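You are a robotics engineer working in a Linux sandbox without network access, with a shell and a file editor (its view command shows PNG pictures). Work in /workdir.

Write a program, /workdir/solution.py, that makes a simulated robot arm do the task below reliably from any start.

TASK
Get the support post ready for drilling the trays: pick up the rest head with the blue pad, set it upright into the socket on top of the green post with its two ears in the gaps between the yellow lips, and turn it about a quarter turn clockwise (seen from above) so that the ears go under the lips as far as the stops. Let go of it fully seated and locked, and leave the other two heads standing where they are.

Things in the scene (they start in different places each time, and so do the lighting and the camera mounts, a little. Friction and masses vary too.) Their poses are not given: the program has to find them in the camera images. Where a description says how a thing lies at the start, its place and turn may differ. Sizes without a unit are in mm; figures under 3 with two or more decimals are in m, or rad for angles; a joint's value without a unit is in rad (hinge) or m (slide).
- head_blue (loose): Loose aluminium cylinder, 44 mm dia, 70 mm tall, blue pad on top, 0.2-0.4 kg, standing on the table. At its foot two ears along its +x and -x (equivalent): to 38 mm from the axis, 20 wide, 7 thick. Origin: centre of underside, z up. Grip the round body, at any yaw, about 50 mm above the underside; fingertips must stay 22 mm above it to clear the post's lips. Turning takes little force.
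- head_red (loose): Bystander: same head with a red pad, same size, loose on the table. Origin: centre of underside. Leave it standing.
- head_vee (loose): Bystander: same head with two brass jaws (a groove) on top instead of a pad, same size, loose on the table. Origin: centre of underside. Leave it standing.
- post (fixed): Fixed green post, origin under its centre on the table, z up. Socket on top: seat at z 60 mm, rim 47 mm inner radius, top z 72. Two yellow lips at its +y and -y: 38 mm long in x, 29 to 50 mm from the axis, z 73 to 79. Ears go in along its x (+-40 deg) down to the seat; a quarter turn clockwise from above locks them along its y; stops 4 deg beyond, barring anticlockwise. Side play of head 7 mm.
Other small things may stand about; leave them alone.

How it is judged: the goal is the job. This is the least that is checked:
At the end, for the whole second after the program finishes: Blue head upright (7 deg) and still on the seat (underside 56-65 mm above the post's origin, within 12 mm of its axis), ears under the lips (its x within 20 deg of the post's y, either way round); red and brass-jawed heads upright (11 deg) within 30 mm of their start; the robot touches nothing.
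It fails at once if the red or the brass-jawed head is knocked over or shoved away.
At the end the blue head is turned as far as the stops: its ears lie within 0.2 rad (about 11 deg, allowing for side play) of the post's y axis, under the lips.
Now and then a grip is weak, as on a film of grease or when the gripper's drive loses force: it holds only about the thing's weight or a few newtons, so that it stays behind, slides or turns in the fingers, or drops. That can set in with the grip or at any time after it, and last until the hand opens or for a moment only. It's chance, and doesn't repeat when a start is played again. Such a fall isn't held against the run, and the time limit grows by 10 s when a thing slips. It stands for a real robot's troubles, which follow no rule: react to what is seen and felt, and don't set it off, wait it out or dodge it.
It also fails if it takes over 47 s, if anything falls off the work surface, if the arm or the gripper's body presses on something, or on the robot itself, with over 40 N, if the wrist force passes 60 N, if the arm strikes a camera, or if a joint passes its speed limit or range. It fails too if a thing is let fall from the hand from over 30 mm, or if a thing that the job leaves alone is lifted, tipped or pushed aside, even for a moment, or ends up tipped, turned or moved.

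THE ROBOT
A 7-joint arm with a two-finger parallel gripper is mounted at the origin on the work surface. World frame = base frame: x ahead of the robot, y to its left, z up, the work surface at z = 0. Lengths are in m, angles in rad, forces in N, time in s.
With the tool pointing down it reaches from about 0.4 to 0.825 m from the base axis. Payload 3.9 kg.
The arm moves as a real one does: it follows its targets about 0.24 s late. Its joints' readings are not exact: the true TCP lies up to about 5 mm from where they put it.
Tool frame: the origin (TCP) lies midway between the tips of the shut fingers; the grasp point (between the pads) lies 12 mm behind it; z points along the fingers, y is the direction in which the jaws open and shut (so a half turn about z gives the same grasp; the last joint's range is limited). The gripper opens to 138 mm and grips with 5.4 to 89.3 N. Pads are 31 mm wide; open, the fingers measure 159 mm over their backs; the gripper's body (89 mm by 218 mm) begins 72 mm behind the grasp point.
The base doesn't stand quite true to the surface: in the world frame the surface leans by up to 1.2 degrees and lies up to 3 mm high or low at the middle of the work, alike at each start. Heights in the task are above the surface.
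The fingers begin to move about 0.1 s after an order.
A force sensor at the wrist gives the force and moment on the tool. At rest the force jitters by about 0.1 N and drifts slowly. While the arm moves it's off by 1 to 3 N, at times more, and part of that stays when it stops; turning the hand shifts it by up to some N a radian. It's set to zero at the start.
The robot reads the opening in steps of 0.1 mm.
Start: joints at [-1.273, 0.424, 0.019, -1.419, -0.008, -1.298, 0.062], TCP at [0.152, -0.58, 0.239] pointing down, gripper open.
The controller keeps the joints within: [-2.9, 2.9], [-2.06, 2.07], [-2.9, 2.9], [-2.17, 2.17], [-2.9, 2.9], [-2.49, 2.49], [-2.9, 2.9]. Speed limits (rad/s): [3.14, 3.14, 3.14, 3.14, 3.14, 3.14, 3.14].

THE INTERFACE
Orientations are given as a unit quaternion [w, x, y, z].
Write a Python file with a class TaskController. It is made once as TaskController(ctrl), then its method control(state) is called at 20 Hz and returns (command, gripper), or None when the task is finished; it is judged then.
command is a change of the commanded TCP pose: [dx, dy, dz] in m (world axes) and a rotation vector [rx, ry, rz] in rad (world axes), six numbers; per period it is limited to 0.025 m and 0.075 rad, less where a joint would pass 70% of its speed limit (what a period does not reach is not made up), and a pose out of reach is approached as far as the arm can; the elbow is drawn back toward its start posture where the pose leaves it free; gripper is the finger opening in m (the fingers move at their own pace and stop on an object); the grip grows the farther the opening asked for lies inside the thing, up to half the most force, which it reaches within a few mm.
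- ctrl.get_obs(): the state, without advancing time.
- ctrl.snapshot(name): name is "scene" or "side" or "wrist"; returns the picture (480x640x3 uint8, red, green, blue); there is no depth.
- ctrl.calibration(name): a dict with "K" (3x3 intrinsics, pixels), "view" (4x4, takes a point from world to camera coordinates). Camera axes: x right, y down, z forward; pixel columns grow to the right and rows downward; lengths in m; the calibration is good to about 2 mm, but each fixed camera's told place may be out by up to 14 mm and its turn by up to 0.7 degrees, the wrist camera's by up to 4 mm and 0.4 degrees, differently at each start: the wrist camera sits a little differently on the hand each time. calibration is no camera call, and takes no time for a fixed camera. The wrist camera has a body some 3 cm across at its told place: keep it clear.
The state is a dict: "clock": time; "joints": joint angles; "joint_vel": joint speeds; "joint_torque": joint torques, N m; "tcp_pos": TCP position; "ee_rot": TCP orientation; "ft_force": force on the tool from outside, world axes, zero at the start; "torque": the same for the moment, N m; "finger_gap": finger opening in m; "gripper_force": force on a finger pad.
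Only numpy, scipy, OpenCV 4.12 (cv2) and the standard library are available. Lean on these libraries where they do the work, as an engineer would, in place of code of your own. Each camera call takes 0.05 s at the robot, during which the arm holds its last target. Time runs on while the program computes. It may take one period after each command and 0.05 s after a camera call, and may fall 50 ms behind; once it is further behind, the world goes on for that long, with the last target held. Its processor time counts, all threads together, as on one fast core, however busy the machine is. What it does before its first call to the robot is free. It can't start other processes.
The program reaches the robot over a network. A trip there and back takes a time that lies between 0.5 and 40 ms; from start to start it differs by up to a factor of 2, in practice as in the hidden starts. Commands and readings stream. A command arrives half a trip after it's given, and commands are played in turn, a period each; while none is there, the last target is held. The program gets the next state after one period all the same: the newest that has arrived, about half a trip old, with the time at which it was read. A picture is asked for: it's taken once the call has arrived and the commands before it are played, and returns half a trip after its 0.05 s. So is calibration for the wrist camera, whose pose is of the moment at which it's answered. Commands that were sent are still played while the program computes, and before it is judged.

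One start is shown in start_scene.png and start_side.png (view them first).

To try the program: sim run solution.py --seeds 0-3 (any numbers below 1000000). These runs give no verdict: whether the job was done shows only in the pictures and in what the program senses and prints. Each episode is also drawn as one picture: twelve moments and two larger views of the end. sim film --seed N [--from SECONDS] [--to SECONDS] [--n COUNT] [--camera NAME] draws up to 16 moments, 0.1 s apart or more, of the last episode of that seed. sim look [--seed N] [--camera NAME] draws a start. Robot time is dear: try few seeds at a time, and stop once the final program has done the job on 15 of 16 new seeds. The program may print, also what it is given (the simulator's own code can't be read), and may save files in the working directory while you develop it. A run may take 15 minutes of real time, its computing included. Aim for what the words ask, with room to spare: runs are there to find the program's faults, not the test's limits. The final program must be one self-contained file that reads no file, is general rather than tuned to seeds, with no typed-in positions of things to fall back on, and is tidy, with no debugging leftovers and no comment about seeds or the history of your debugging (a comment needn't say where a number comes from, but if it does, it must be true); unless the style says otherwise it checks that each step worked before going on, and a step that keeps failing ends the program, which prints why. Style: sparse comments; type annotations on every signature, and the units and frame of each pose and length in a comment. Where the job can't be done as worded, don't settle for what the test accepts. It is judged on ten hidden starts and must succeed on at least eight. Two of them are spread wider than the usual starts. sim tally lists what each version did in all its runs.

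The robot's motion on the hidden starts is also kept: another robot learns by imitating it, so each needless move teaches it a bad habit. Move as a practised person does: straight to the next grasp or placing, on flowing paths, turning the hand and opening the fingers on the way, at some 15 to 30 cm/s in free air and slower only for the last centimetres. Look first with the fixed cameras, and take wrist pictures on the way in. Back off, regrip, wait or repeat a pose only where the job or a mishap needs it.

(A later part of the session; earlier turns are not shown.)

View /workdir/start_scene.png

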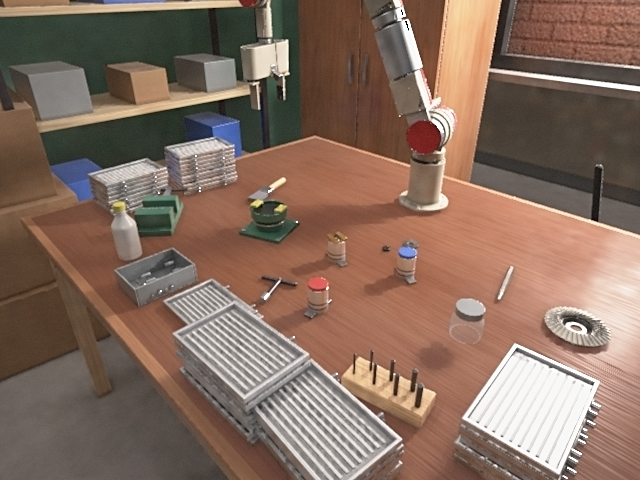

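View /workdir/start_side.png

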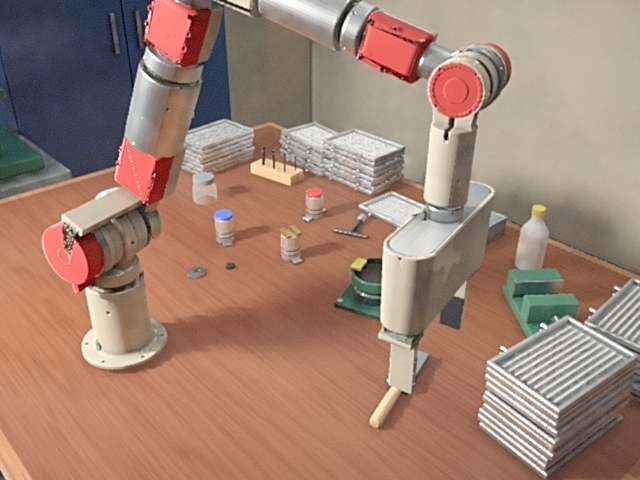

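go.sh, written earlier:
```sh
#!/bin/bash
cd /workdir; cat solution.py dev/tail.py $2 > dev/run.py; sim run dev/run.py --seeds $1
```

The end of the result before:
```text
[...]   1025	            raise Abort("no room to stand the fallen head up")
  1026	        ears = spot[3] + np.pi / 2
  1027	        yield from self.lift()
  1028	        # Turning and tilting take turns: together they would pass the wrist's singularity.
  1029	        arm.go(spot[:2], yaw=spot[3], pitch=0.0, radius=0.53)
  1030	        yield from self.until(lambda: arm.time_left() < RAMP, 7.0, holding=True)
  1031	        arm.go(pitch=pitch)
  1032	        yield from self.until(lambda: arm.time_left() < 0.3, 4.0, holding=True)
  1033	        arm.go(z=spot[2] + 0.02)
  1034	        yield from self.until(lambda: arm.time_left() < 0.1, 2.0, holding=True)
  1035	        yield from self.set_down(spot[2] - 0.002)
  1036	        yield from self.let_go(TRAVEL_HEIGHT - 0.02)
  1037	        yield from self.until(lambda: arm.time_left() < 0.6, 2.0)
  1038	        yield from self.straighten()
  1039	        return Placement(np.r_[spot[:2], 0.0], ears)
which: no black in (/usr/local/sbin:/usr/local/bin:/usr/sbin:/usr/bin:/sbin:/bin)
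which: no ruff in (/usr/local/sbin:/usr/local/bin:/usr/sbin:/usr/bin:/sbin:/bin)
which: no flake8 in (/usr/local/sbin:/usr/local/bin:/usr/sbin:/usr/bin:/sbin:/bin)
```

```bash
cd /workdir; python3 - <<'E'
s=open('solution.py').read()
def rep(a,b,n=1):
    global s
    assert s.count(a)==n,(a,s.count(a)); s=s.replace(a,b)
rep("abs(offset[2] - SEAT) < 0.006","abs(offset[2] - SEAT) < 0.009")
rep("while not felt and arm.pose[3] > stop - 0.2:","while not felt and arm.goal[3] > stop - 0.25:")
rep("so that speeding up or slowing down leaves none","so that speeding up and slowing down excite it least")
rep('''        if not (yield from self.until(lambda: arm.state["gripper_force"] > 0.5 and arm.state["finger_gap"] < 0.048, 1.0, True)):
''','''        closed = yield from self.until(
            lambda: arm.state["gripper_force"] > 0.5 and arm.state["finger_gap"] < CLEAR, 1.0, holding=True
        )
        if not closed:
''')
rep('''["finger_gap"] > 0.048''','''["finger_gap"] > CLEAR''')
rep("OPEN, NARROW, SHUT, EMPTY = 0.074, 0.064, 0.030, 0.036  # m, finger openings","OPEN, NARROW, SHUT = 0.074, 0.064, 0.030  # m, finger openings asked for\nCLEAR, EMPTY = 0.048, 0.036  # m, finger gaps above and below which no head is held")
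rep('''        yield from self.hover_over_fallen(rough, rough.origin[2] + 0.11, np.clip(arm.goal[3], azimuth - 0.3, azimuth + 0.3))
''','''        near = np.clip(arm.goal[3], azimuth - 0.3, azimuth + 0.3)
        yield from self.hover_over_fallen(rough, rough.origin[2] + 0.11, near)
''')
rep('''    for shifts, turns in ((np.arange(-3, 4) * 0.005, np.arange(0, 360, 15)), (np.arange(-3, 4) * 0.0015, np.arange(-4, 5) * 3)):
        origins''','''    for pace, turns in ((0.005, np.arange(0, 360, 15)), (0.0015, np.arange(-12, 13, 3))):
        shifts = np.arange(-3, 4) * pace
        origins''')
rep('''    cost = np.linalg.norm(poses[:, :2] - near[:2], axis=1) + 0.1 * np.abs(poses[:, 3] - near[3]) - 20 * np.minimum(spare, 0.03)
''','''    travel = np.linalg.norm(poses[:, :2] - near[:2], axis=1) + 0.1 * np.abs(poses[:, 3] - near[3])
    cost = travel - 20 * np.minimum(spare, 0.03)
''')
rep("inner.mean() - np.percentile(outer, 75) + inner.mean()","2 * inner.mean() - np.percentile(outer, 75)")
rep('''        tangents = view.project(moved(change).place(points[good] + along)) - view.project(
            moved(change).place(points[good])
        )
''','''        ahead, here = view.project(moved(change).place(np.stack([points[good] + along, points[good]])))
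        tangents = ahead - here
''')
rep('''def measure_head(view: View, shares: tuple[float, ...] = (0.12, 0.05)) -> Array | None:
    """Origin of the upright blue head, from the round pad in a wrist picture; glare needs the lower share."""
    return next((origin for share in shares if (origin := fit_pad(view, share)) is not None), None)
''','''def measure_head(view: View) -> Array | None:
    """Origin (m, world) of the upright blue head, from the round pad in a wrist picture."""
    origin = fit_pad(view, 0.12)
    return fit_pad(view, 0.05) if origin is None else origin  # glare pales the blue
''')
rep('''        arm.look("scene"), arm.look("side")
''','''        for name in ("scene", "side"):
            arm.look(name)
''')
rep('''        head = None
        for attempt''','''        for attempt''')
rep('''                yield from self.lock()
                yield from self.withdraw()
                print("The blue head is seated and locked.")
''','''                turned = yield from self.lock()
                offset = yield from self.withdraw()
                print(f"Locked: stops met {np.degrees(turned):.0f} deg from the gaps, {offset * 1e3:.0f} mm off axis.")
''')
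rep('''"""Turn the seated head clockwise until the stops are felt."""''','''"""Turn the seated head clockwise until the stops are felt; returns the ears' angle from the gaps, rad."""''')
rep('''        arm.halt()
        arm.base[3] = arm.pose[3] + 0.02
''','''        short = arm.pose[3] - stop
        arm.halt()
        arm.base[3] = arm.pose[3] + 0.02
''')
rep('''        # Let the wrist unwind, or it would spring round as the fingers open.
        short = arm.pose[3] - stop
''','''        short = arm.pose[3] - stop
        # Let the wrist unwind, or it would spring round as the fingers open.
''')
rep('''        if arm.pose[3] > stop + 0.6:
            raise Mishap("the head jammed before the stops")
''','''        if short > 0.6:
            raise Mishap("the head jammed before the stops")
        return LOCK_TURN - short
''')
rep('''    def withdraw(self) -> Steps:
''','''    def withdraw(self) -> Steps:
        """Let go, rise and check the head from above; returns its distance from the post's axis, m."""
''')
rep('''is not on the seat")
''','''is not on the seat")
        return float(np.linalg.norm((origin - self.post.origin)[:2]))
''')
rep("        self.gripped_at: list[Array] = []  # hand poses","        self.gripped_at: list[Array] = []  # hand poses, m and rad")
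rep('''"""The grasp point that puts the held head's origin at a point."""''','''"""The grasp point that puts the held head's origin at a point (both m, world)."""''')
rep("        # Turning and tilting take turns: together","        # The hand turns first and tilts after: together")
open('solution.py','w').write(s)
t=open('dev/tail.py').read().replace("try: yield from super().lock()","try: return (yield from super().lock())")
open('dev/tail.py','w').write(t)
E
pyflakes solution.py; awk 'length>120{print FNR": "length}' solution.py; sed -n 308,490p solution.py
inj(){ (echo "INJ=$2"; cat dev/inj.py) > dev/i.py; echo "== $2"; dev/go.sh $1 dev/i.py | grep -vE "contrast|spot_|1 run"; }
inj 5,12 "('seat',-0.0,5,0.047)"; inj 13,14 "('carry',1.9,5,0.047)"
```

```text
    head, matched = fit_outline(view, blue, outline, normals, guess, np.array([0.02, 0.02, 0.05, 0.0, 0.0]), [])
    seen = view.visible(head.place(outline), []).mean()
    return head.origin if matched > max(0.68 * seen, 0.45) else None


EAR_YAWS = np.radians(np.arange(-90, 90, 2.0))


def ear_contrast(view: View, origin: Array, solids: list[Array]) -> Array:
    """For each of EAR_YAWS, how much more silvery the ears would be than what flanks them."""
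    radii = np.outer((1, -1), np.linspace(HEAD_RADIUS + 0.002, EAR_REACH - 0.002, 6)).ravel()
    sides = np.array([-8, -5, -2, 2, 5, 8, -16, -14, -12, 12, 14, 16]) * 0.001
    pattern = box(radii, sides, (EAR_TOP,))
    points = origin + np.stack([pattern @ about_z(yaw).T for yaw in EAR_YAWS])
    values = view.sample(silver, points)
    seen = view.visible(points, solids + [body_solid(origin)])
    on_ear = np.abs(pattern[:, 1]) < EAR_HALF_WIDTH
    counts = [(seen & part).sum(axis=1) for part in (on_ear, ~on_ear)]
    means = [(values * (seen & part)).sum(axis=1) / np.maximum(n, 1) for part, n in zip((on_ear, ~on_ear), counts)]
    return (means[0] - means[1]) * np.minimum(np.minimum(*counts) / 20, 1)


def measure_ears(view: View, origin: Array, solids: list[Array]) -> float | None:
    """Heading of the ears (rad, up to a half turn), if they can be made out in a wrist picture."""
    contrast = ear_contrast(view, origin, solids + view.hand_solids())
    return float(EAR_YAWS[contrast.argmax()]) if contrast.max() > 20 else None


def spot_post(view: View) -> Placement | None:
    """Find two yellow patches, the lips' distance apart, with green all round them."""
    for share in (0.12, 0.06):
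        # Colour bleeds into the dark socket, so only the brightest of the yellow counts.
        level = view.image[..., 0] * view.mask(yellow, share)
        mask = level > 0.65 * cv2.dilate(level, np.ones((9, 9), np.uint8))
        _, _, stats, centres = cv2.connectedComponentsWithStats(mask.astype(np.uint8))
        lips = []
        for area, centre in zip(stats[1:, cv2.CC_STAT_AREA], centres[1:]):
            if area >= 15:
                point = view.on_level(centre, LIP_TOP)
                if np.hypot(*point[:2]) < 0.9 and 1.5e-4 < area * view.pixel_size(point) ** 2 < 1.6e-3:
                    lips.append(point)
        found = []
        for a, b in combinations(lips, 2):
            if abs(np.linalg.norm(a - b) - LIP_INNER - LIP_OUTER) < 0.016:
                post = Placement(np.r_[(a + b)[:2] / 2, 0.0], wrap(heading(a - b) + np.pi / 2, np.pi))
                around = post.place(np.vstack([ring(24) * 0.052 + UP * z for z in (0.01, 0.06)]))
                *both, seat = view.sample(bright_yellow, np.array([a, b, post.origin + UP * LIP_BOTTOM]))
                if seat < 0.6 * min(both) and np.mean(view.sample(green, around) > 3) > 0.2:
                    found.append((min(both) - seat, post))
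        if found:
            return max(found, key=lambda item: item[0])[1]
    return None


def refine_by_post(view: View, post: Placement, rough: Array) -> Array:
    """A better place for the head near rough, with the measured post as the fixed camera's landmark."""
    seen = spot_post(view)
    if seen is None or np.linalg.norm(seen.origin - post.origin) > 0.08:
        return rough
    intrinsics = view.intrinsics.copy()
    intrinsics[:2, 2] += view.project(seen.origin + UP * LIP_TOP) - view.project(post.origin + UP * LIP_TOP)
    pad = best_pad(replace(view, intrinsics=intrinsics), PAD_LEVEL)
    return pad * [1, 1, 0] if pad is not None and np.linalg.norm((pad - rough)[:2]) < 0.06 else rough


def measure_post(view: View, guess: Placement, spread: Array, solids: list[Array]) -> Placement | None:
    """Fit the lips' top edges in a wrist picture; spread as in fit_outline."""
    xs = np.linspace(-LIP_HALF_LENGTH + 0.003, LIP_HALF_LENGTH - 0.003, 10)
    ys = np.linspace(LIP_INNER + 0.003, LIP_OUTER - 0.003, 6)
    edges = [(x, y, 0, n) for x in xs for y, n in ((LIP_INNER, -1), (LIP_OUTER, 1))]
    edges += [(n * LIP_HALF_LENGTH, y, n, 0) for y in ys for n in (1, -1)]
    both = np.vstack([edges, np.negative(edges)])
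    points, normals = np.insert(both[:, :2], 2, LIP_TOP, axis=1), np.insert(both[:, 2:], 2, 0, axis=1)
    post, matched = fit_outline(view, bright_yellow, points, normals, guess, spread, solids + view.hand_solids())
    return post if matched > 0.25 else None


def best_pad(view: View, height: float) -> Array | None:
    pads = spot_pads(view, height)
    return max(pads, key=lambda pad: pad[0])[1] if pads else None


def measure_fallen(view: View, post: Placement | None) -> Placement | None:
    """The head lying on the table or on the post: the pad's centre and the heading from foot to pad."""
    level, metal, scale = LIP_TOP + 0.018, silver, 300
    pad = best_pad(view, level + HEAD_RADIUS / 2)
    if pad is None or post is None or np.linalg.norm((pad - post.origin)[:2]) > 0.06:
        level, metal, scale = HEAD_RADIUS, grey, 1
        pad = best_pad(view, level + HEAD_RADIUS / 2)
    if pad is None:
        return None

    def skin(lengths: Any, degrees: Any) -> Array:
        x, angle = np.array(list(product(lengths, np.radians(degrees)))).T
        return np.c_[x, HEAD_RADIUS * np.sin(angle), HEAD_RADIUS * np.cos(angle)]

    lengths = np.linspace(-0.062, -0.014, 6)
    band, body = skin((-0.003,), range(-75, 76, 15)), skin(lengths, (-45, -20, 20, 45))
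    beside = np.vstack([box(lengths[1:], (-0.029, -0.025, 0.025, 0.029), (0,)), box((-0.078,), (-0.01, 0, 0.01), (0,))])
    best = Placement(np.r_[pad[:2], level], 0.0)
    for pace, turns in ((0.005, np.arange(0, 360, 15)), (0.0015, np.arange(-12, 13, 3))):
        shifts = np.arange(-3, 4) * pace
        origins = best.origin + box(shifts, shifts, (0,))
        yaws = best.yaw + np.radians(turns)

        def mean(colour: Colour, points: Array) -> Array:
            turned = np.stack([points @ about_z(yaw).T for yaw in yaws])
            return view.sample(colour, turned[:, None] + origins[:, None]).mean(axis=-1)

        score = (mean(metal, body) - mean(metal, beside)) / scale + np.clip(mean(blue, band) / 300, -0.1, 0.3)
        i, j = np.unravel_index(score.argmax(), score.shape)
        best = Placement(origins[j], float(yaws[i]))
    return best if score.max() > 0.2 else None


def seen_free(views: list[View], points: Array) -> Array:
    """Points against a background of bare table in some picture cannot be inside anything."""
    free = np.zeros(points.shape[:-1], bool)
    for view in views:
        hsv = cv2.cvtColor(cv2.blur(view.image, (3, 3)), cv2.COLOR_RGB2HSV_FULL).astype(float)
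        probes = box(np.arange(0.25, 0.7, 0.02), np.arange(-0.5, 0.4, 0.02), (0,))
        u, v = view.project(probes[view.visible(probes, view.hand_solids())]).round().astype(int).T
        if len(u) < 30:
            continue
        hue, saturation, _ = np.median(hsv[v, u], axis=0)
        other = (np.abs(wrap(hsv[..., 0] - hue, 256)) > 5) | (np.abs(hsv[..., 1] / saturation - 0.95) > 0.35)
        other = cv2.morphologyEx(other.astype(np.uint8), cv2.MORPH_OPEN, np.ones((3, 3), np.uint8))
        room = cv2.distanceTransform(1 - other, cv2.DIST_L2, 3)
        clearance = map_coordinates(room, np.moveaxis(view.project(points)[..., ::-1], -1, 0), order=0)
        depth = (points - view.camera[:3, 3]) @ view.camera[:3, 2]
        free |= clearance * depth / view.intrinsics[0, 0] > 0.004 + 0.014 * np.abs(depth)
    return free


def standing_room(views: list[View], vacated: list[Array], near: Array, pitch: float) -> Array | None:
    """A nearby hand pose at which the tilted hand can stand the head on bare table.

    vacated lists the places where the pictures show the head itself.
    """
    cell, extent = 0.008, 0.9
    steps = np.arange(-extent, extent, cell)
    cells = np.stack(np.meshgrid(steps, steps, (0.0, 0.045, HEAD_HEIGHT - 0.004, 0.085), indexing="ij"), axis=-1)
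    free = seen_free(views, cells)
    for place in vacated:
        free |= np.linalg.norm(cells[..., :2] - place[:2], axis=-1) < EAR_REACH
    flat = binary_opening(~free[..., 0], np.ones((2, 2)))
    tall = binary_opening(~free[..., 1:], np.ones((3, 3, 1))).any(axis=-1)

    def clearance(taken: Array, points: Array) -> Array:
        room = distance_transform_edt(~taken, sampling=cell)
        return map_coordinates(room, np.moveaxis(points[..., :2] + extent, -1, 0) / cell, order=1)

    poses = []
    leans = np.radians(np.outer((1, -1), range(40, 111, 10))).ravel()  # from the arm's heading
    for azimuth, radius, lean in product(np.radians(range(-85, 51, 3)), np.arange(0.45, 0.63, 0.025), leans):
        twist = wrap(lean + (np.pi if pitch < 0 else 0.0))
        wrist = np.hypot(radius + 0.35 * np.cos(lean), 0.35 * np.sin(lean))  # m from the base axis
        if -1.9 < twist < 2.2 and 0.6 < wrist < 0.84:
            poses.append([radius * np.cos(azimuth), radius * np.sin(azimuth), GRIP_HEIGHT, azimuth + twist, pitch])
    poses = np.array(poses)
    lower = (np.sign(pitch) * 0.045,)
    underside = np.vstack([  # tool axes, m from the grasp point
        box(lower, np.linspace(-0.11, 0.11, 9), np.linspace(-0.07, -0.19, 5)),
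        box(lower, (-0.03, 0, 0.03), (-0.22, -0.25)),
    ])
    turns = Rotation.from_euler("ZYX", np.c_[poses[:, 3:], np.full(len(poses), np.pi)]).as_matrix()
    hand = poses[:, None, :3] + underside @ turns.transpose(0, 2, 1)
    spare = np.min([
        clearance(flat, poses) - EAR_REACH,
        clearance(tall, poses) - 0.06,
        clearance(tall, hand).min(axis=1),
    ], axis=0)
    travel = np.linalg.norm(poses[:, :2] - near[:2], axis=1) + 0.1 * np.abs(poses[:, 3] - near[3])
    cost = travel - 20 * np.minimum(spare, 0.03)
    return poses[np.argmin(np.where(spare > 0.005, cost, np.inf))] if spare.max() > 0.005 else None


# ---------------------------------------------------------------- motion


@dataclass
class Stroke:
    """A smooth change of the hand pose. Strokes overlap in time and add up to a flowing path."""
== ('seat',-0.0,5,0.047)
seed 5: stopped at 13.09 s: the force at the wrist passed 60 N (13.09 s)
  peaks (forces smoothed over 0.04 s; joint_speed as a share of its limit): {'wrist_N': 63.49, 'joint_speed': 0.39}
  printed:
    id 24164714
      2.86 #2 measure_post [ 571.1 -251.9   -1. ] -15.0
      2.86 #2 refine_by_post [551.4 245.8   0. ]
      4.84 #3 measure_head [548.3 238.7  -2.2] tool [-11.1  -2.6 158.2]
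      4.84 #3 measure_ears -70.0
      9.62 #4 measure_head [ 567.3 -239.5  117.3] tool [-2.3  1.9 43.8]
      9.62 #4 measure_ears -18.0
      9.62 #4 measure_post [ 574.1 -251.2   -0.6] -15.2
    At 10.1 s: the head slipped out of the fingers
      11.26 #5 measure_head [ 498.5 -306.9 -289.4] tool [-51.4  75.9 438. ]
      11.26 #5 measure_ears None
      12.39 #6 measure_head None
      12.72 #7 measure_head None
      13.06 #8 measure_head [ 569.2 -286.1   40.5] tool [ 26.5 -70.1  42.2]
      13.06 #8 measure_ears None
seed 12: ran (18.12 s)
  peaks (forces smoothed over 0.04 s; joint_speed as a share of its limit): {'wrist_N': 19.35, 'joint_speed': 0.34}
  printed:
    id 24165276
      2.51 #2 measure_post [ 513.2 -116.2    3.8] -22.4
      2.51 #2 refine_by_post [534.2 127.9   0. ]
      4.04 #3 measure_head [537.1 131.9   5.2] tool [ 17.6 -22.5 150.7]
      4.04 #3 measure_ears 26.0
      8.07 #4 measure_head [ 510.5 -100.3  112. ] tool [ 1.5  0.6 43.2]
      8.07 #4 measure_ears -20.0
      8.07 #4 measure_post [ 512.8 -115.2    1.8] -22.3
    At 8.5 s: the head slipped out of the fingers
      9.71 #5 measure_head [ 517.1 -116.7   63.2] tool [ 8.3 -2.6 86.8]
      9.71 #5 measure_ears -24.0
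      10.34 #6 measure_head [ 517.2 -116.7   63.8] tool [ 3.4 -1.1 92.7]
      10.34 #6 measure_ears -24.0
      13.88 #7 measure_head [ 516.4 -116.4   61.6] tool [ 0.1  1.2 39.9]
      13.88 #7 measure_ears -88.0
      13.88 #7 measure_post [ 511.9 -116.     1.9] -22.5
      lock: turn left 0.7 maxMz 0.78 q7 1.87
      16.81 #8 measure_head [ 512.9 -111.7   62.5] tool [-3.6  2.3 99. ]
    Locked: stops met 95 deg from the gaps, 4 mm off axis.
seed 5 drawn, picture: /workdir/pics/film_31_5.png
seed 12 drawn, picture: /workdir/pics/film_31_12.png
2 run
== ('carry',1.9,5,0.047)
seed 13: ran (35.45 s, 0.35 s of it while the program computed)
  peaks (forces smoothed over 0.04 s; joint_speed as a share of its limit): {'wrist_N': 20.95, 'joint_speed': 0.37}
  printed:
    id 24190587
      2.24 #2 measure_post [ 465.1 -132.1    0.9] -16.3
      2.24 #2 refine_by_post [506.   80.7   0. ]
      3.72 #3 measure_head [509.8  79.8   2.5] tool [ 19.4 -19.3 153.6]
      3.72 #3 measure_ears 44.0
      7.64 #4 measure_head None
      7.64 #4 measure_post [ 465.5 -136.1    6.9] -14.7
    At 7.7 s: the head slipped out of the fingers
      8.92 #5 measure_head None
      8.92 #5 measure_fallen [ 444.5 -167.2   97. ] 243.0
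      10.70 #6 measure_fallen [ 447.6 -165.4   97. ] 252.0
      13.70 #8 standing_room [  445.6    62.6    50.  -1605.7 -1151.9]
      23.23 #9 measure_head [449.6  40.1   3.3] tool [ 10.4  18.1 135.6]
      23.23 #9 measure_ears 16.0
      27.46 #10 measure_head [ 463.3 -125.5  114.9] tool [ 0.6  3.3 41. ]
      27.46 #10 measure_ears -14.0
      27.46 #10 measure_post [ 463.5 -133.9    1.9] -16.5
      29.28 #11 measure_head [ 462.2 -133.7   62.8] tool [ 0.5  3.3 41. ]
      29.28 #11 measure_ears -16.0
      30.97 #12 measure_head [ 464.4 -125.4   62.6] tool [ 0.5  3.6 41.2]
      30.97 #12 measure_ears -84.0
      30.97 #12 measure_post [ 462.5 -131.1    2. ] -17.1
      lock: turn left -1.8 maxMz 0.86 q7 1.92
      34.09 #13 measure_head [ 463.5 -127.6   62.7] tool [ -4.1   5.4 102.5]
    Locked: stops met 96 deg from the gaps, 4 mm off axis.
seed 14: ran (46.53 s, 0.28 s of it while the program computed)
  peaks (forces smoothed over 0.04 s; joint_speed as a share of its limit): {'wrist_N': 10.02, 'joint_speed': 0.51}
  printed:
    id 24190620
      2.40 #2 measure_post [ 511.9 -162.6    1.9] 24.6
      2.40 #2 refine_by_post [528.6 194.4   0. ]
      4.28 #3 measure_head [533.9 196.9   1.7] tool [ 28.5  -5.3 153.9]
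      4.28 #3 measure_ears -88.0
    At 8.4 s: the head slipped out of the fingers
      9.57 #4 measure_head None
      9.57 #4 measure_fallen [504.2   2.2  22. ] 129.0
      11.20 #5 measure_fallen [502.5   4.3  22. ] 126.0
      14.86 #7 standing_room [  62.6 -445.6   50.   -34.9 1151.9]
      26.02 #8 measure_head [  64.4 -446.6    7.8] tool [ 10.3  -2.  129.7]
      26.02 #8 measure_ears -84.0
    At 28.2 s: the head slipped out of the fingers
      29.35 #9 measure_head [  62.9 -442.     7.3] tool [ -6.5   1.2 116.7]
      29.35 #9 measure_ears -84.0
      29.98 #10 measure_head [  62.8 -441.8    7.2] tool [ -4.3   0.8 116.6]
      29.98 #10 measure_ears -86.0
    At 32.1 s: the head slipped out of the fingers
      33.32 #11 measure_head [  60.4 -439.9    7.2] tool [ -3.1   2.5 116.1]
      33.32 #11 measure_ears -86.0
      33.99 #12 measure_head [  60.4 -439.9    7.3] tool [ -4.3   1.7 117.1]
      33.99 #12 measure_ears -86.0
      38.88 #13 measure_head [ 503.2 -176.4  116.6] tool [-0.8  1.9 40.5]
      38.88 #13 measure_ears 22.0
      38.88 #13 measure_post [ 512.8 -162.9    1.8] 24.8
      40.86 #14 measure_head [ 513.5 -160.6   62.5] tool [-0.4  2.  40. ]
      40.86 #14 measure_ears 26.0
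      42.54 #15 measure_head [ 507.7 -161.6   61.2] tool [-1.2  2.1 41.1]
      42.54 #15 measure_ears -44.0
      42.54 #15 measure_post [ 511.4 -161.7    1.8] 24.1
      lock: turn left 1.1 maxMz 0.82 q7 0.87
      45.22 #16 measure_head [ 511.1 -158.7   61.9] tool [ -2.9   3.1 102.1]
    Locked: stops met 92 deg from the gaps, 3 mm off axis.
seed 13 drawn, picture: /workdir/pics/film_33_13.png
seed 14 drawn, picture: /workdir/pics/film_33_14.png
2 run
```

```bash
cd /workdir; python3 dev/log.py 24190620 27 28.4 2; python3 dev/log.py 24190620 31 32.2 2; python3 - <<'E'
s=open('solution.py').read()
def rep(a,b,n=1):
    global s
    assert s.count(a)==n,(a,s.count(a)); s=s.replace(a,b)
rep('''    origin = fit_pad(view, 0.12)
    return fit_pad(view, 0.05) if origin is None else origin  # glare pales the blue
''','''    origin = fit_pad(view, 0.12, 0.68)
    return fit_pad(view, 0.05, 0.9) if origin is None else origin  # glare pales the blue
''')
rep('''def fit_pad(view: View, share: float) -> Array | None:
''','''def fit_pad(view: View, share: float, needed: float) -> Array | None:
    """share as in View.mask; needed is how much of the visible rim has to match."""
''')
rep("max(0.68 * seen, 0.45)","max(needed * seen, 0.45)")
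rep("if radius < 12:","if radius < 16:")
rep('''    def sight_head(self, view: View, yaw: float) -> Placement | None:
        """The upright head in a wrist picture; yaw stands in if the ears cannot be made out."""
        origin = measure_head(view)
        if origin is None:
            return None
''','''    def sight_head(self, view: View, yaw: float, plausible: Callable[[Array], bool]) -> Placement | None:
        """The upright head in a wrist picture; yaw stands in if the ears cannot be made out."""
        origin = measure_head(view)
        if origin is None or not plausible(origin):
            return None
''')
rep("head = self.sight_head(view, expected.yaw) or expected","head = self.sight_head(view, expected.yaw, lambda at: np.linalg.norm(at - expected.origin) < 0.035) or expected")
rep("self.sight_head((yield from arm.glance()), rough.yaw)","self.sight_head((yield from arm.glance()), rough.yaw, self.supported)")
rep('''            head = self.sight_head(view, self.post.yaw - np.radians(65) if self.post else 0.0)''','''            head = self.sight_head(view, self.post.yaw - np.radians(65) if self.post else 0.0, self.supported)''')
rep('''    def turn_left(''','''    def supported(self, origin: Array) -> bool:
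        """Whether a head with this origin (m, world) would stand on the table or on the post."""
        if self.post is not None and np.linalg.norm((origin - self.post.origin)[:2]) < 0.06:
            return bool(SEAT - 0.012 < origin[2] - self.post.origin[2] < LIP_TOP + 0.012)
        return bool(abs(origin[2]) < 0.022)

    def turn_left(''')
open('solution.py','w').write(s)
E
pyflakes solution.py; awk 'length>120{print FNR": "length}' solution.py; python3 dev/h.py 24164714 24165276 24190587 23665712 23633297 | head -5
inj(){ (echo "INJ=$2"; cat dev/inj.py) > dev/i.py; echo "== $2"; dev/go.sh $1 dev/i.py | grep -vE "contrast|spot_|1 run|ears"; }
inj 5,15 "('seat',-0.0,5,0.047)"; inj 16 "('carry',1.2,3,0.0445)"
```

```text
27.02 [  63.6 -447.1   65.7  -82.4] v8 e [-0.8 -0.4  7.9 -0.4] F [ 0.1 -0.1 -0.5] Mz 0.00 g 74.0 0 q7 -0.09 pick/descend/until
27.12 [  63.1 -447.2   61.4  -82.4] v4 e [-1.3 -0.6  3.7 -0.4] F [ 0.4 -0.2 -0.2] Mz 0.01 g 74.0 0 q7 -0.09 pick/descend/until
27.23 [  63.5 -447.3   59.3  -82.4] v2 e [-0.9 -0.6  1.6 -0.4] F [ 0.2 -0.  -0.3] Mz -0.01 g 74.0 0 q7 -0.10 pick/close/until
27.32 [  63.7 -447.3   58.3  -82.4] v1 e [-0.7 -0.7  0.6 -0.4] F [ 0.6  0.1 -0.1] Mz -0.00 g 72.0 0 q7 -0.10 pick/close/until
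27.43 [  64.  -447.3   57.8  -82.3] v1 e [-0.4 -0.6  0.1 -0.3] F [ 0.4  0.2 -0.2] Mz -0.00 g 51.0 0 q7 -0.10 pick/close/until
27.52 [  64.6 -447.2   57.7  -82.1] v1 e [ 0.3 -0.5 -1.9 -0.1] F [0.  0.3 2. ] Mz -0.01 g 43.3 45 q7 -0.10 carry/lift/until
27.62 [  64.6 -447.2   57.8  -82.2] v0 e [ 0.2 -0.6 -7.7 -0.1] F [-0.   0.4  2.3] Mz 0.01 g 43.3 45 q7 -0.10 carry/lift/until
27.73 [  64.7 -447.2   57.7  -82.2] v0 e [  0.3  -0.6 -17.4  -0.2] F [-0.   0.1  1.6] Mz 0.02 g 43.6 20 q7 -0.10 carry/lift/until
27.82 [  64.2 -445.8   58.   -82.2] v2 e [ -0.2   0.9 -30.6  -0.2] F [-0.5 -1.6 -2.7] Mz 0.00 g 43.6 19 q7 -0.09 carry/lift/until
27.93 [  63.2 -441.6   62.6  -82.3] v6 e [ -1.2   5.1 -41.8  -0.3] F [-1.5  0.  -3. ] Mz 0.01 g 43.6 19 q7 -0.09 carry/lift/until
28.02 [  64.6 -441.8   73.1  -82.2] v11 e [  0.2   4.9 -47.   -0.2] F [ 0.5 -0.2 -2.8] Mz -0.01 g 43.5 19 q7 -0.08 carry/lift/until
28.12 [  65.  -444.2   87.3  -82.2] v14 e [  0.1   2.3 -48.5  -0.3] F [ 0.4  0.4 -0.5] Mz 0.00 g 37.9 0 q7 -0.07 carry
28.23 [  65.  -445.6  102.2  -82.2] v15 e [  0.1   0.9 -33.7  -0.3] F [-0.3  0.6 -0.8] Mz 0.01 g 31.0 0 q7 -0.06 recover/let_go/until
28.32 [  65.2 -445.8  116.2  -82.1] v14 e [  0.3   0.7 -19.6  -0.2] F [-0.6  0.8  1.7] Mz 0.01 g 32.2 0 q7 -0.05 recover/let_go/until
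31.08 [  62.6 -442.5   60.9  -84.3] v4 e [-0.2 -0.5  3.7 -0.3] F [-0.3 -0.3 -0.4] Mz 0.01 g 74.0 0 q7 -0.01 pick/descend/until
31.18 [  62.7 -442.6   58.8  -84.3] v2 e [-0.2 -0.6  1.6 -0.3] F [-0.3 -0.3 -0. ] Mz 0.01 g 74.0 0 q7 -0.02 pick/close/until
31.28 [  62.7 -442.6   57.8  -84.3] v1 e [-0.1 -0.6  0.6 -0.3] F [-0.2  0.  -0.3] Mz -0.00 g 72.0 0 q7 -0.02 pick/close/until
31.38 [  62.7 -442.5   57.3  -84.3] v0 e [-0.2 -0.6  0.1 -0.3] F [ 0.  -0.1 -0.1] Mz -0.01 g 51.0 0 q7 -0.02 pick/close/until
31.48 [  63.2 -442.6   57.2  -84.3] v1 e [ 0.3 -0.6 -1.9 -0.3] F [0.1 0.3 2.6] Mz 0.01 g 43.3 45 q7 -0.02 carry/lift/until
31.58 [  63.2 -442.6   57.2  -84.3] v0 e [ 0.3 -0.6 -7.7 -0.3] F [0.3 0.3 2.1] Mz 0.00 g 43.3 45 q7 -0.02 carry/lift/until
31.68 [  63.2 -442.6   57.2  -84.3] v0 e [  0.4  -0.6 -17.4  -0.3] F [0.3 0.2 0.9] Mz -0.00 g 43.7 10 q7 -0.02 carry/lift/until
31.78 [  63.  -440.6   57.5  -84.3] v2 e [  0.1   1.4 -30.6  -0.3] F [ 0.6 -1.3 -2.1] Mz 0.01 g 43.7 9 q7 -0.02 carry/lift/until
31.88 [  62.4 -436.5   62.1  -84.3] v6 e [ -0.5   5.5 -41.8  -0.3] F [-0.7  0.8 -2.2] Mz -0.01 g 43.7 9 q7 -0.01 carry/lift/until
31.98 [  62.5 -437.6   72.9  -84.3] v11 e [ -0.3   4.4 -46.8  -0.3] F [-0.   0.5 -2.6] Mz 0.01 g 43.7 9 q7 -0.01 carry/lift/until
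32.08 [  63.1 -440.2   87.   -84.3] v14 e [ -0.3   1.6 -48.6  -0.4] F [-0.1 -0.  -0.4] Mz 0.00 g 38.4 0 q7 0.00 carry
32.18 [  63.4 -440.6  101.5  -84.2] v15 e [  0.    1.2 -34.   -0.3] F [ 0.4 -0.7 -0.2] Mz 0.00 g 31.0 0 q7 0.01 recover/let_go/until
23633297 328 330 2app:1.00/1.00 3pic:1.00/1.00 4wat:0.58/0.69 5aim:0.58/0.69(44.3) 6sea:0.58/0.71(44.5) 7rec:1.00/1.00 8pic:1.00/1.00 9wit:1.00/1.00
23665712 325 326 3pic:1.00/1.00 4aim:0.52/0.65(44.4) 5rec:0.65/1.00X 6tak:0.60/1.00X 7rec:0.48/1.00X 8tak:0.44/1.00X 9rec:1.00/1.00 10pic:1.00/1.00 11wit:0.98/1.00
24165276 341 342 3pic:1.00/1.00 4sig:0.71/0.85 5rec:1.00/1.00 6pic:1.00/1.00 7sig:0.75/0.77 8wit:1.00/1.00
24190587 346 347 3pic:1.00/1.00 4sig:0.56/1.00X 5rec:0.48/1.00X 6tak:0.62/1.00X 9pic:1.00/1.00 10sig:0.81/0.88 11sea:0.81/0.88(41.0) 12sig:0.77/0.88
(array([ 576.8, -285.4,   97. ]), np.float64(261.0))
== ('seat',-0.0,5,0.047)
seed 5: ran (38.49 s, 0.25 s of it while the program computed)
  peaks (forces smoothed over 0.04 s; joint_speed as a share of its limit): {'wrist_N': 20.69, 'joint_speed': 0.49}
  printed:
    id 24297706
      2.86 #2 measure_post [ 571.1 -251.9   -1. ] -15.0
      2.86 #2 refine_by_post [551.4 245.8   0. ]
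      4.84 #3 measure_head [548.3 238.7  -2.2] tool [-11.1  -2.6 158.2]
      9.62 #4 measure_head [ 567.3 -239.5  117.3] tool [-2.3  1.9 43.8]
      9.62 #4 measure_post [ 574.1 -251.2   -0.6] -15.2
    At 10.1 s: the head slipped out of the fingers
      11.26 #5 measure_head None
      11.26 #5 measure_fallen [ 571.1 -284.1   97. ] 258.0
      13.24 #6 measure_fallen [ 565.8 -284.9   97. ] 249.0
      16.26 #8 standing_room [  258.1  -368.6    50.    785.4 -1151.9]
      26.84 #9 measure_head [ 267.1 -361.7    5.6] tool [  7.    2.3 130.7]
      30.93 #10 measure_head None
      30.93 #10 measure_post [ 572.9 -252.3   -0.5] -15.1
      32.76 #11 measure_head None
      34.39 #12 measure_head [ 568.7 -249.7   58.1] tool [-1.6  2.2 44.1]
      34.39 #12 measure_post [ 570.4 -251.5   -0.3] -15.2
      lock: turn left 2.0 maxMz 0.39 q7 1.78
      37.17 #13 measure_head [ 571.6 -248.5   60.6] tool [ -3.4   6.4 103. ]
    Locked: stops met 94 deg from the gaps, 3 mm off axis.
seed 15: ran (38.99 s, 0.25 s of it while the program computed)
  peaks (forces smoothed over 0.04 s; joint_speed as a share of its limit): {'wrist_N': 13.56, 'joint_speed': 0.42}
  printed:
    id 24298513
      2.34 #2 measure_post [ 588.4 -245.9    1.4] -31.2
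      2.34 #2 refine_by_post [511.8 224.2   0. ]
      4.72 #3 measure_head [506.1 226.    4.9] tool [-16.8 -23.5 153.1]
      9.49 #4 measure_head [ 585.4 -230.   113. ] tool [ 0.6 -2.7 44.9]
      9.49 #4 measure_post [ 582.9 -252.5    1.9] -31.5
    At 9.9 s: the head slipped out of the fingers
      11.12 #5 measure_head None
      11.12 #5 measure_fallen [ 555.1 -275.8   97. ] 225.0
      13.35 #6 measure_fallen [ 553.1 -278.7   97. ] 231.0
      16.45 #8 standing_room [  85.9 -441.7   50.    17.5 1151.9]
      26.62 #9 measure_head [  81.2 -441.8    9.2] tool [  6.8   3.7 128.2]
      31.45 #10 measure_head [ 568.1 -257.1  115.1] tool [ 0.1 -2.5 41.1]
      31.45 #10 measure_post [ 584.5 -251.8    4.1] -31.3
      33.18 #11 measure_head [ 583.4 -251.5   64.8] tool [ 0.4 -2.7 45.3]
      34.81 #12 measure_head [ 583.2 -253.3   64.1] tool [ 0.3 -2.2 45.9]
      34.81 #12 measure_post [ 585.5 -254.6    4.2] -31.6
      lock: turn left 3.2 maxMz 0.82 q7 1.67
      37.68 #13 measure_head [ 586.3 -255.6   65.8] tool [  0.2  -1.3 105.9]
    Locked: stops met 94 deg from the gaps, 1 mm off axis.
seed 5 drawn, picture: /workdir/pics/film_35_5.png
seed 15 drawn, picture: /workdir/pics/film_35_15.png
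2 run
== ('carry',1.2,3,0.0445)
seed 16: ran (37.39 s, 0.35 s of it while the program computed)
  peaks (forces smoothed over 0.04 s; joint_speed as a share of its limit): {'wrist_N': 19.83, 'joint_speed': 0.37}
  printed:
    id 24355147
      3.62 #2 measure_head [453.2 -82.    5.4] tool [-18.9  -2.1 150.4]
    At 7.3 s: the head slipped out of the fingers
      8.51 #3 measure_head None
      8.51 #3 measure_fallen None
      10.37 #6 measure_head None
      10.37 #6 measure_fallen [504.7 -15.1  22. ] 99.0
      12.30 #7 measure_fallen [504.  -14.5  22. ] 102.0
      15.97 #9 standing_room [  460.9   114.9    50.  -1151.9  1151.9]
      25.10 #10 measure_head [454.  121.    1.5] tool [  0.1   2.6 135.4]
      28.79 #11 measure_post [ 588.7 -233.1    0.7] -11.0
      29.27 #12 measure_head [ 601.6 -179.1  115.8] tool [ 0.4  0.5 40.5]
      29.27 #12 measure_post [ 588.8 -230.8    2.3] -10.6
      31.46 #13 measure_head [ 587.9 -230.6   63.5] tool [ 0.6  0.4 40.4]
      33.09 #14 measure_head [ 592.2 -224.2   64. ] tool [ 1.2  1.1 39.8]
      33.09 #14 measure_post [ 592.2 -230.2    2.5] -10.6
      lock: turn left 0.7 maxMz 0.87 q7 1.88
      36.02 #15 measure_head [ 593.4 -228.4   64.1] tool [ -6.2   2.4 101.3]
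    Locked: stops met 94 deg from the gaps, 2 mm off axis.
seed 16 drawn, picture: /workdir/pics/film_36_16.png
```

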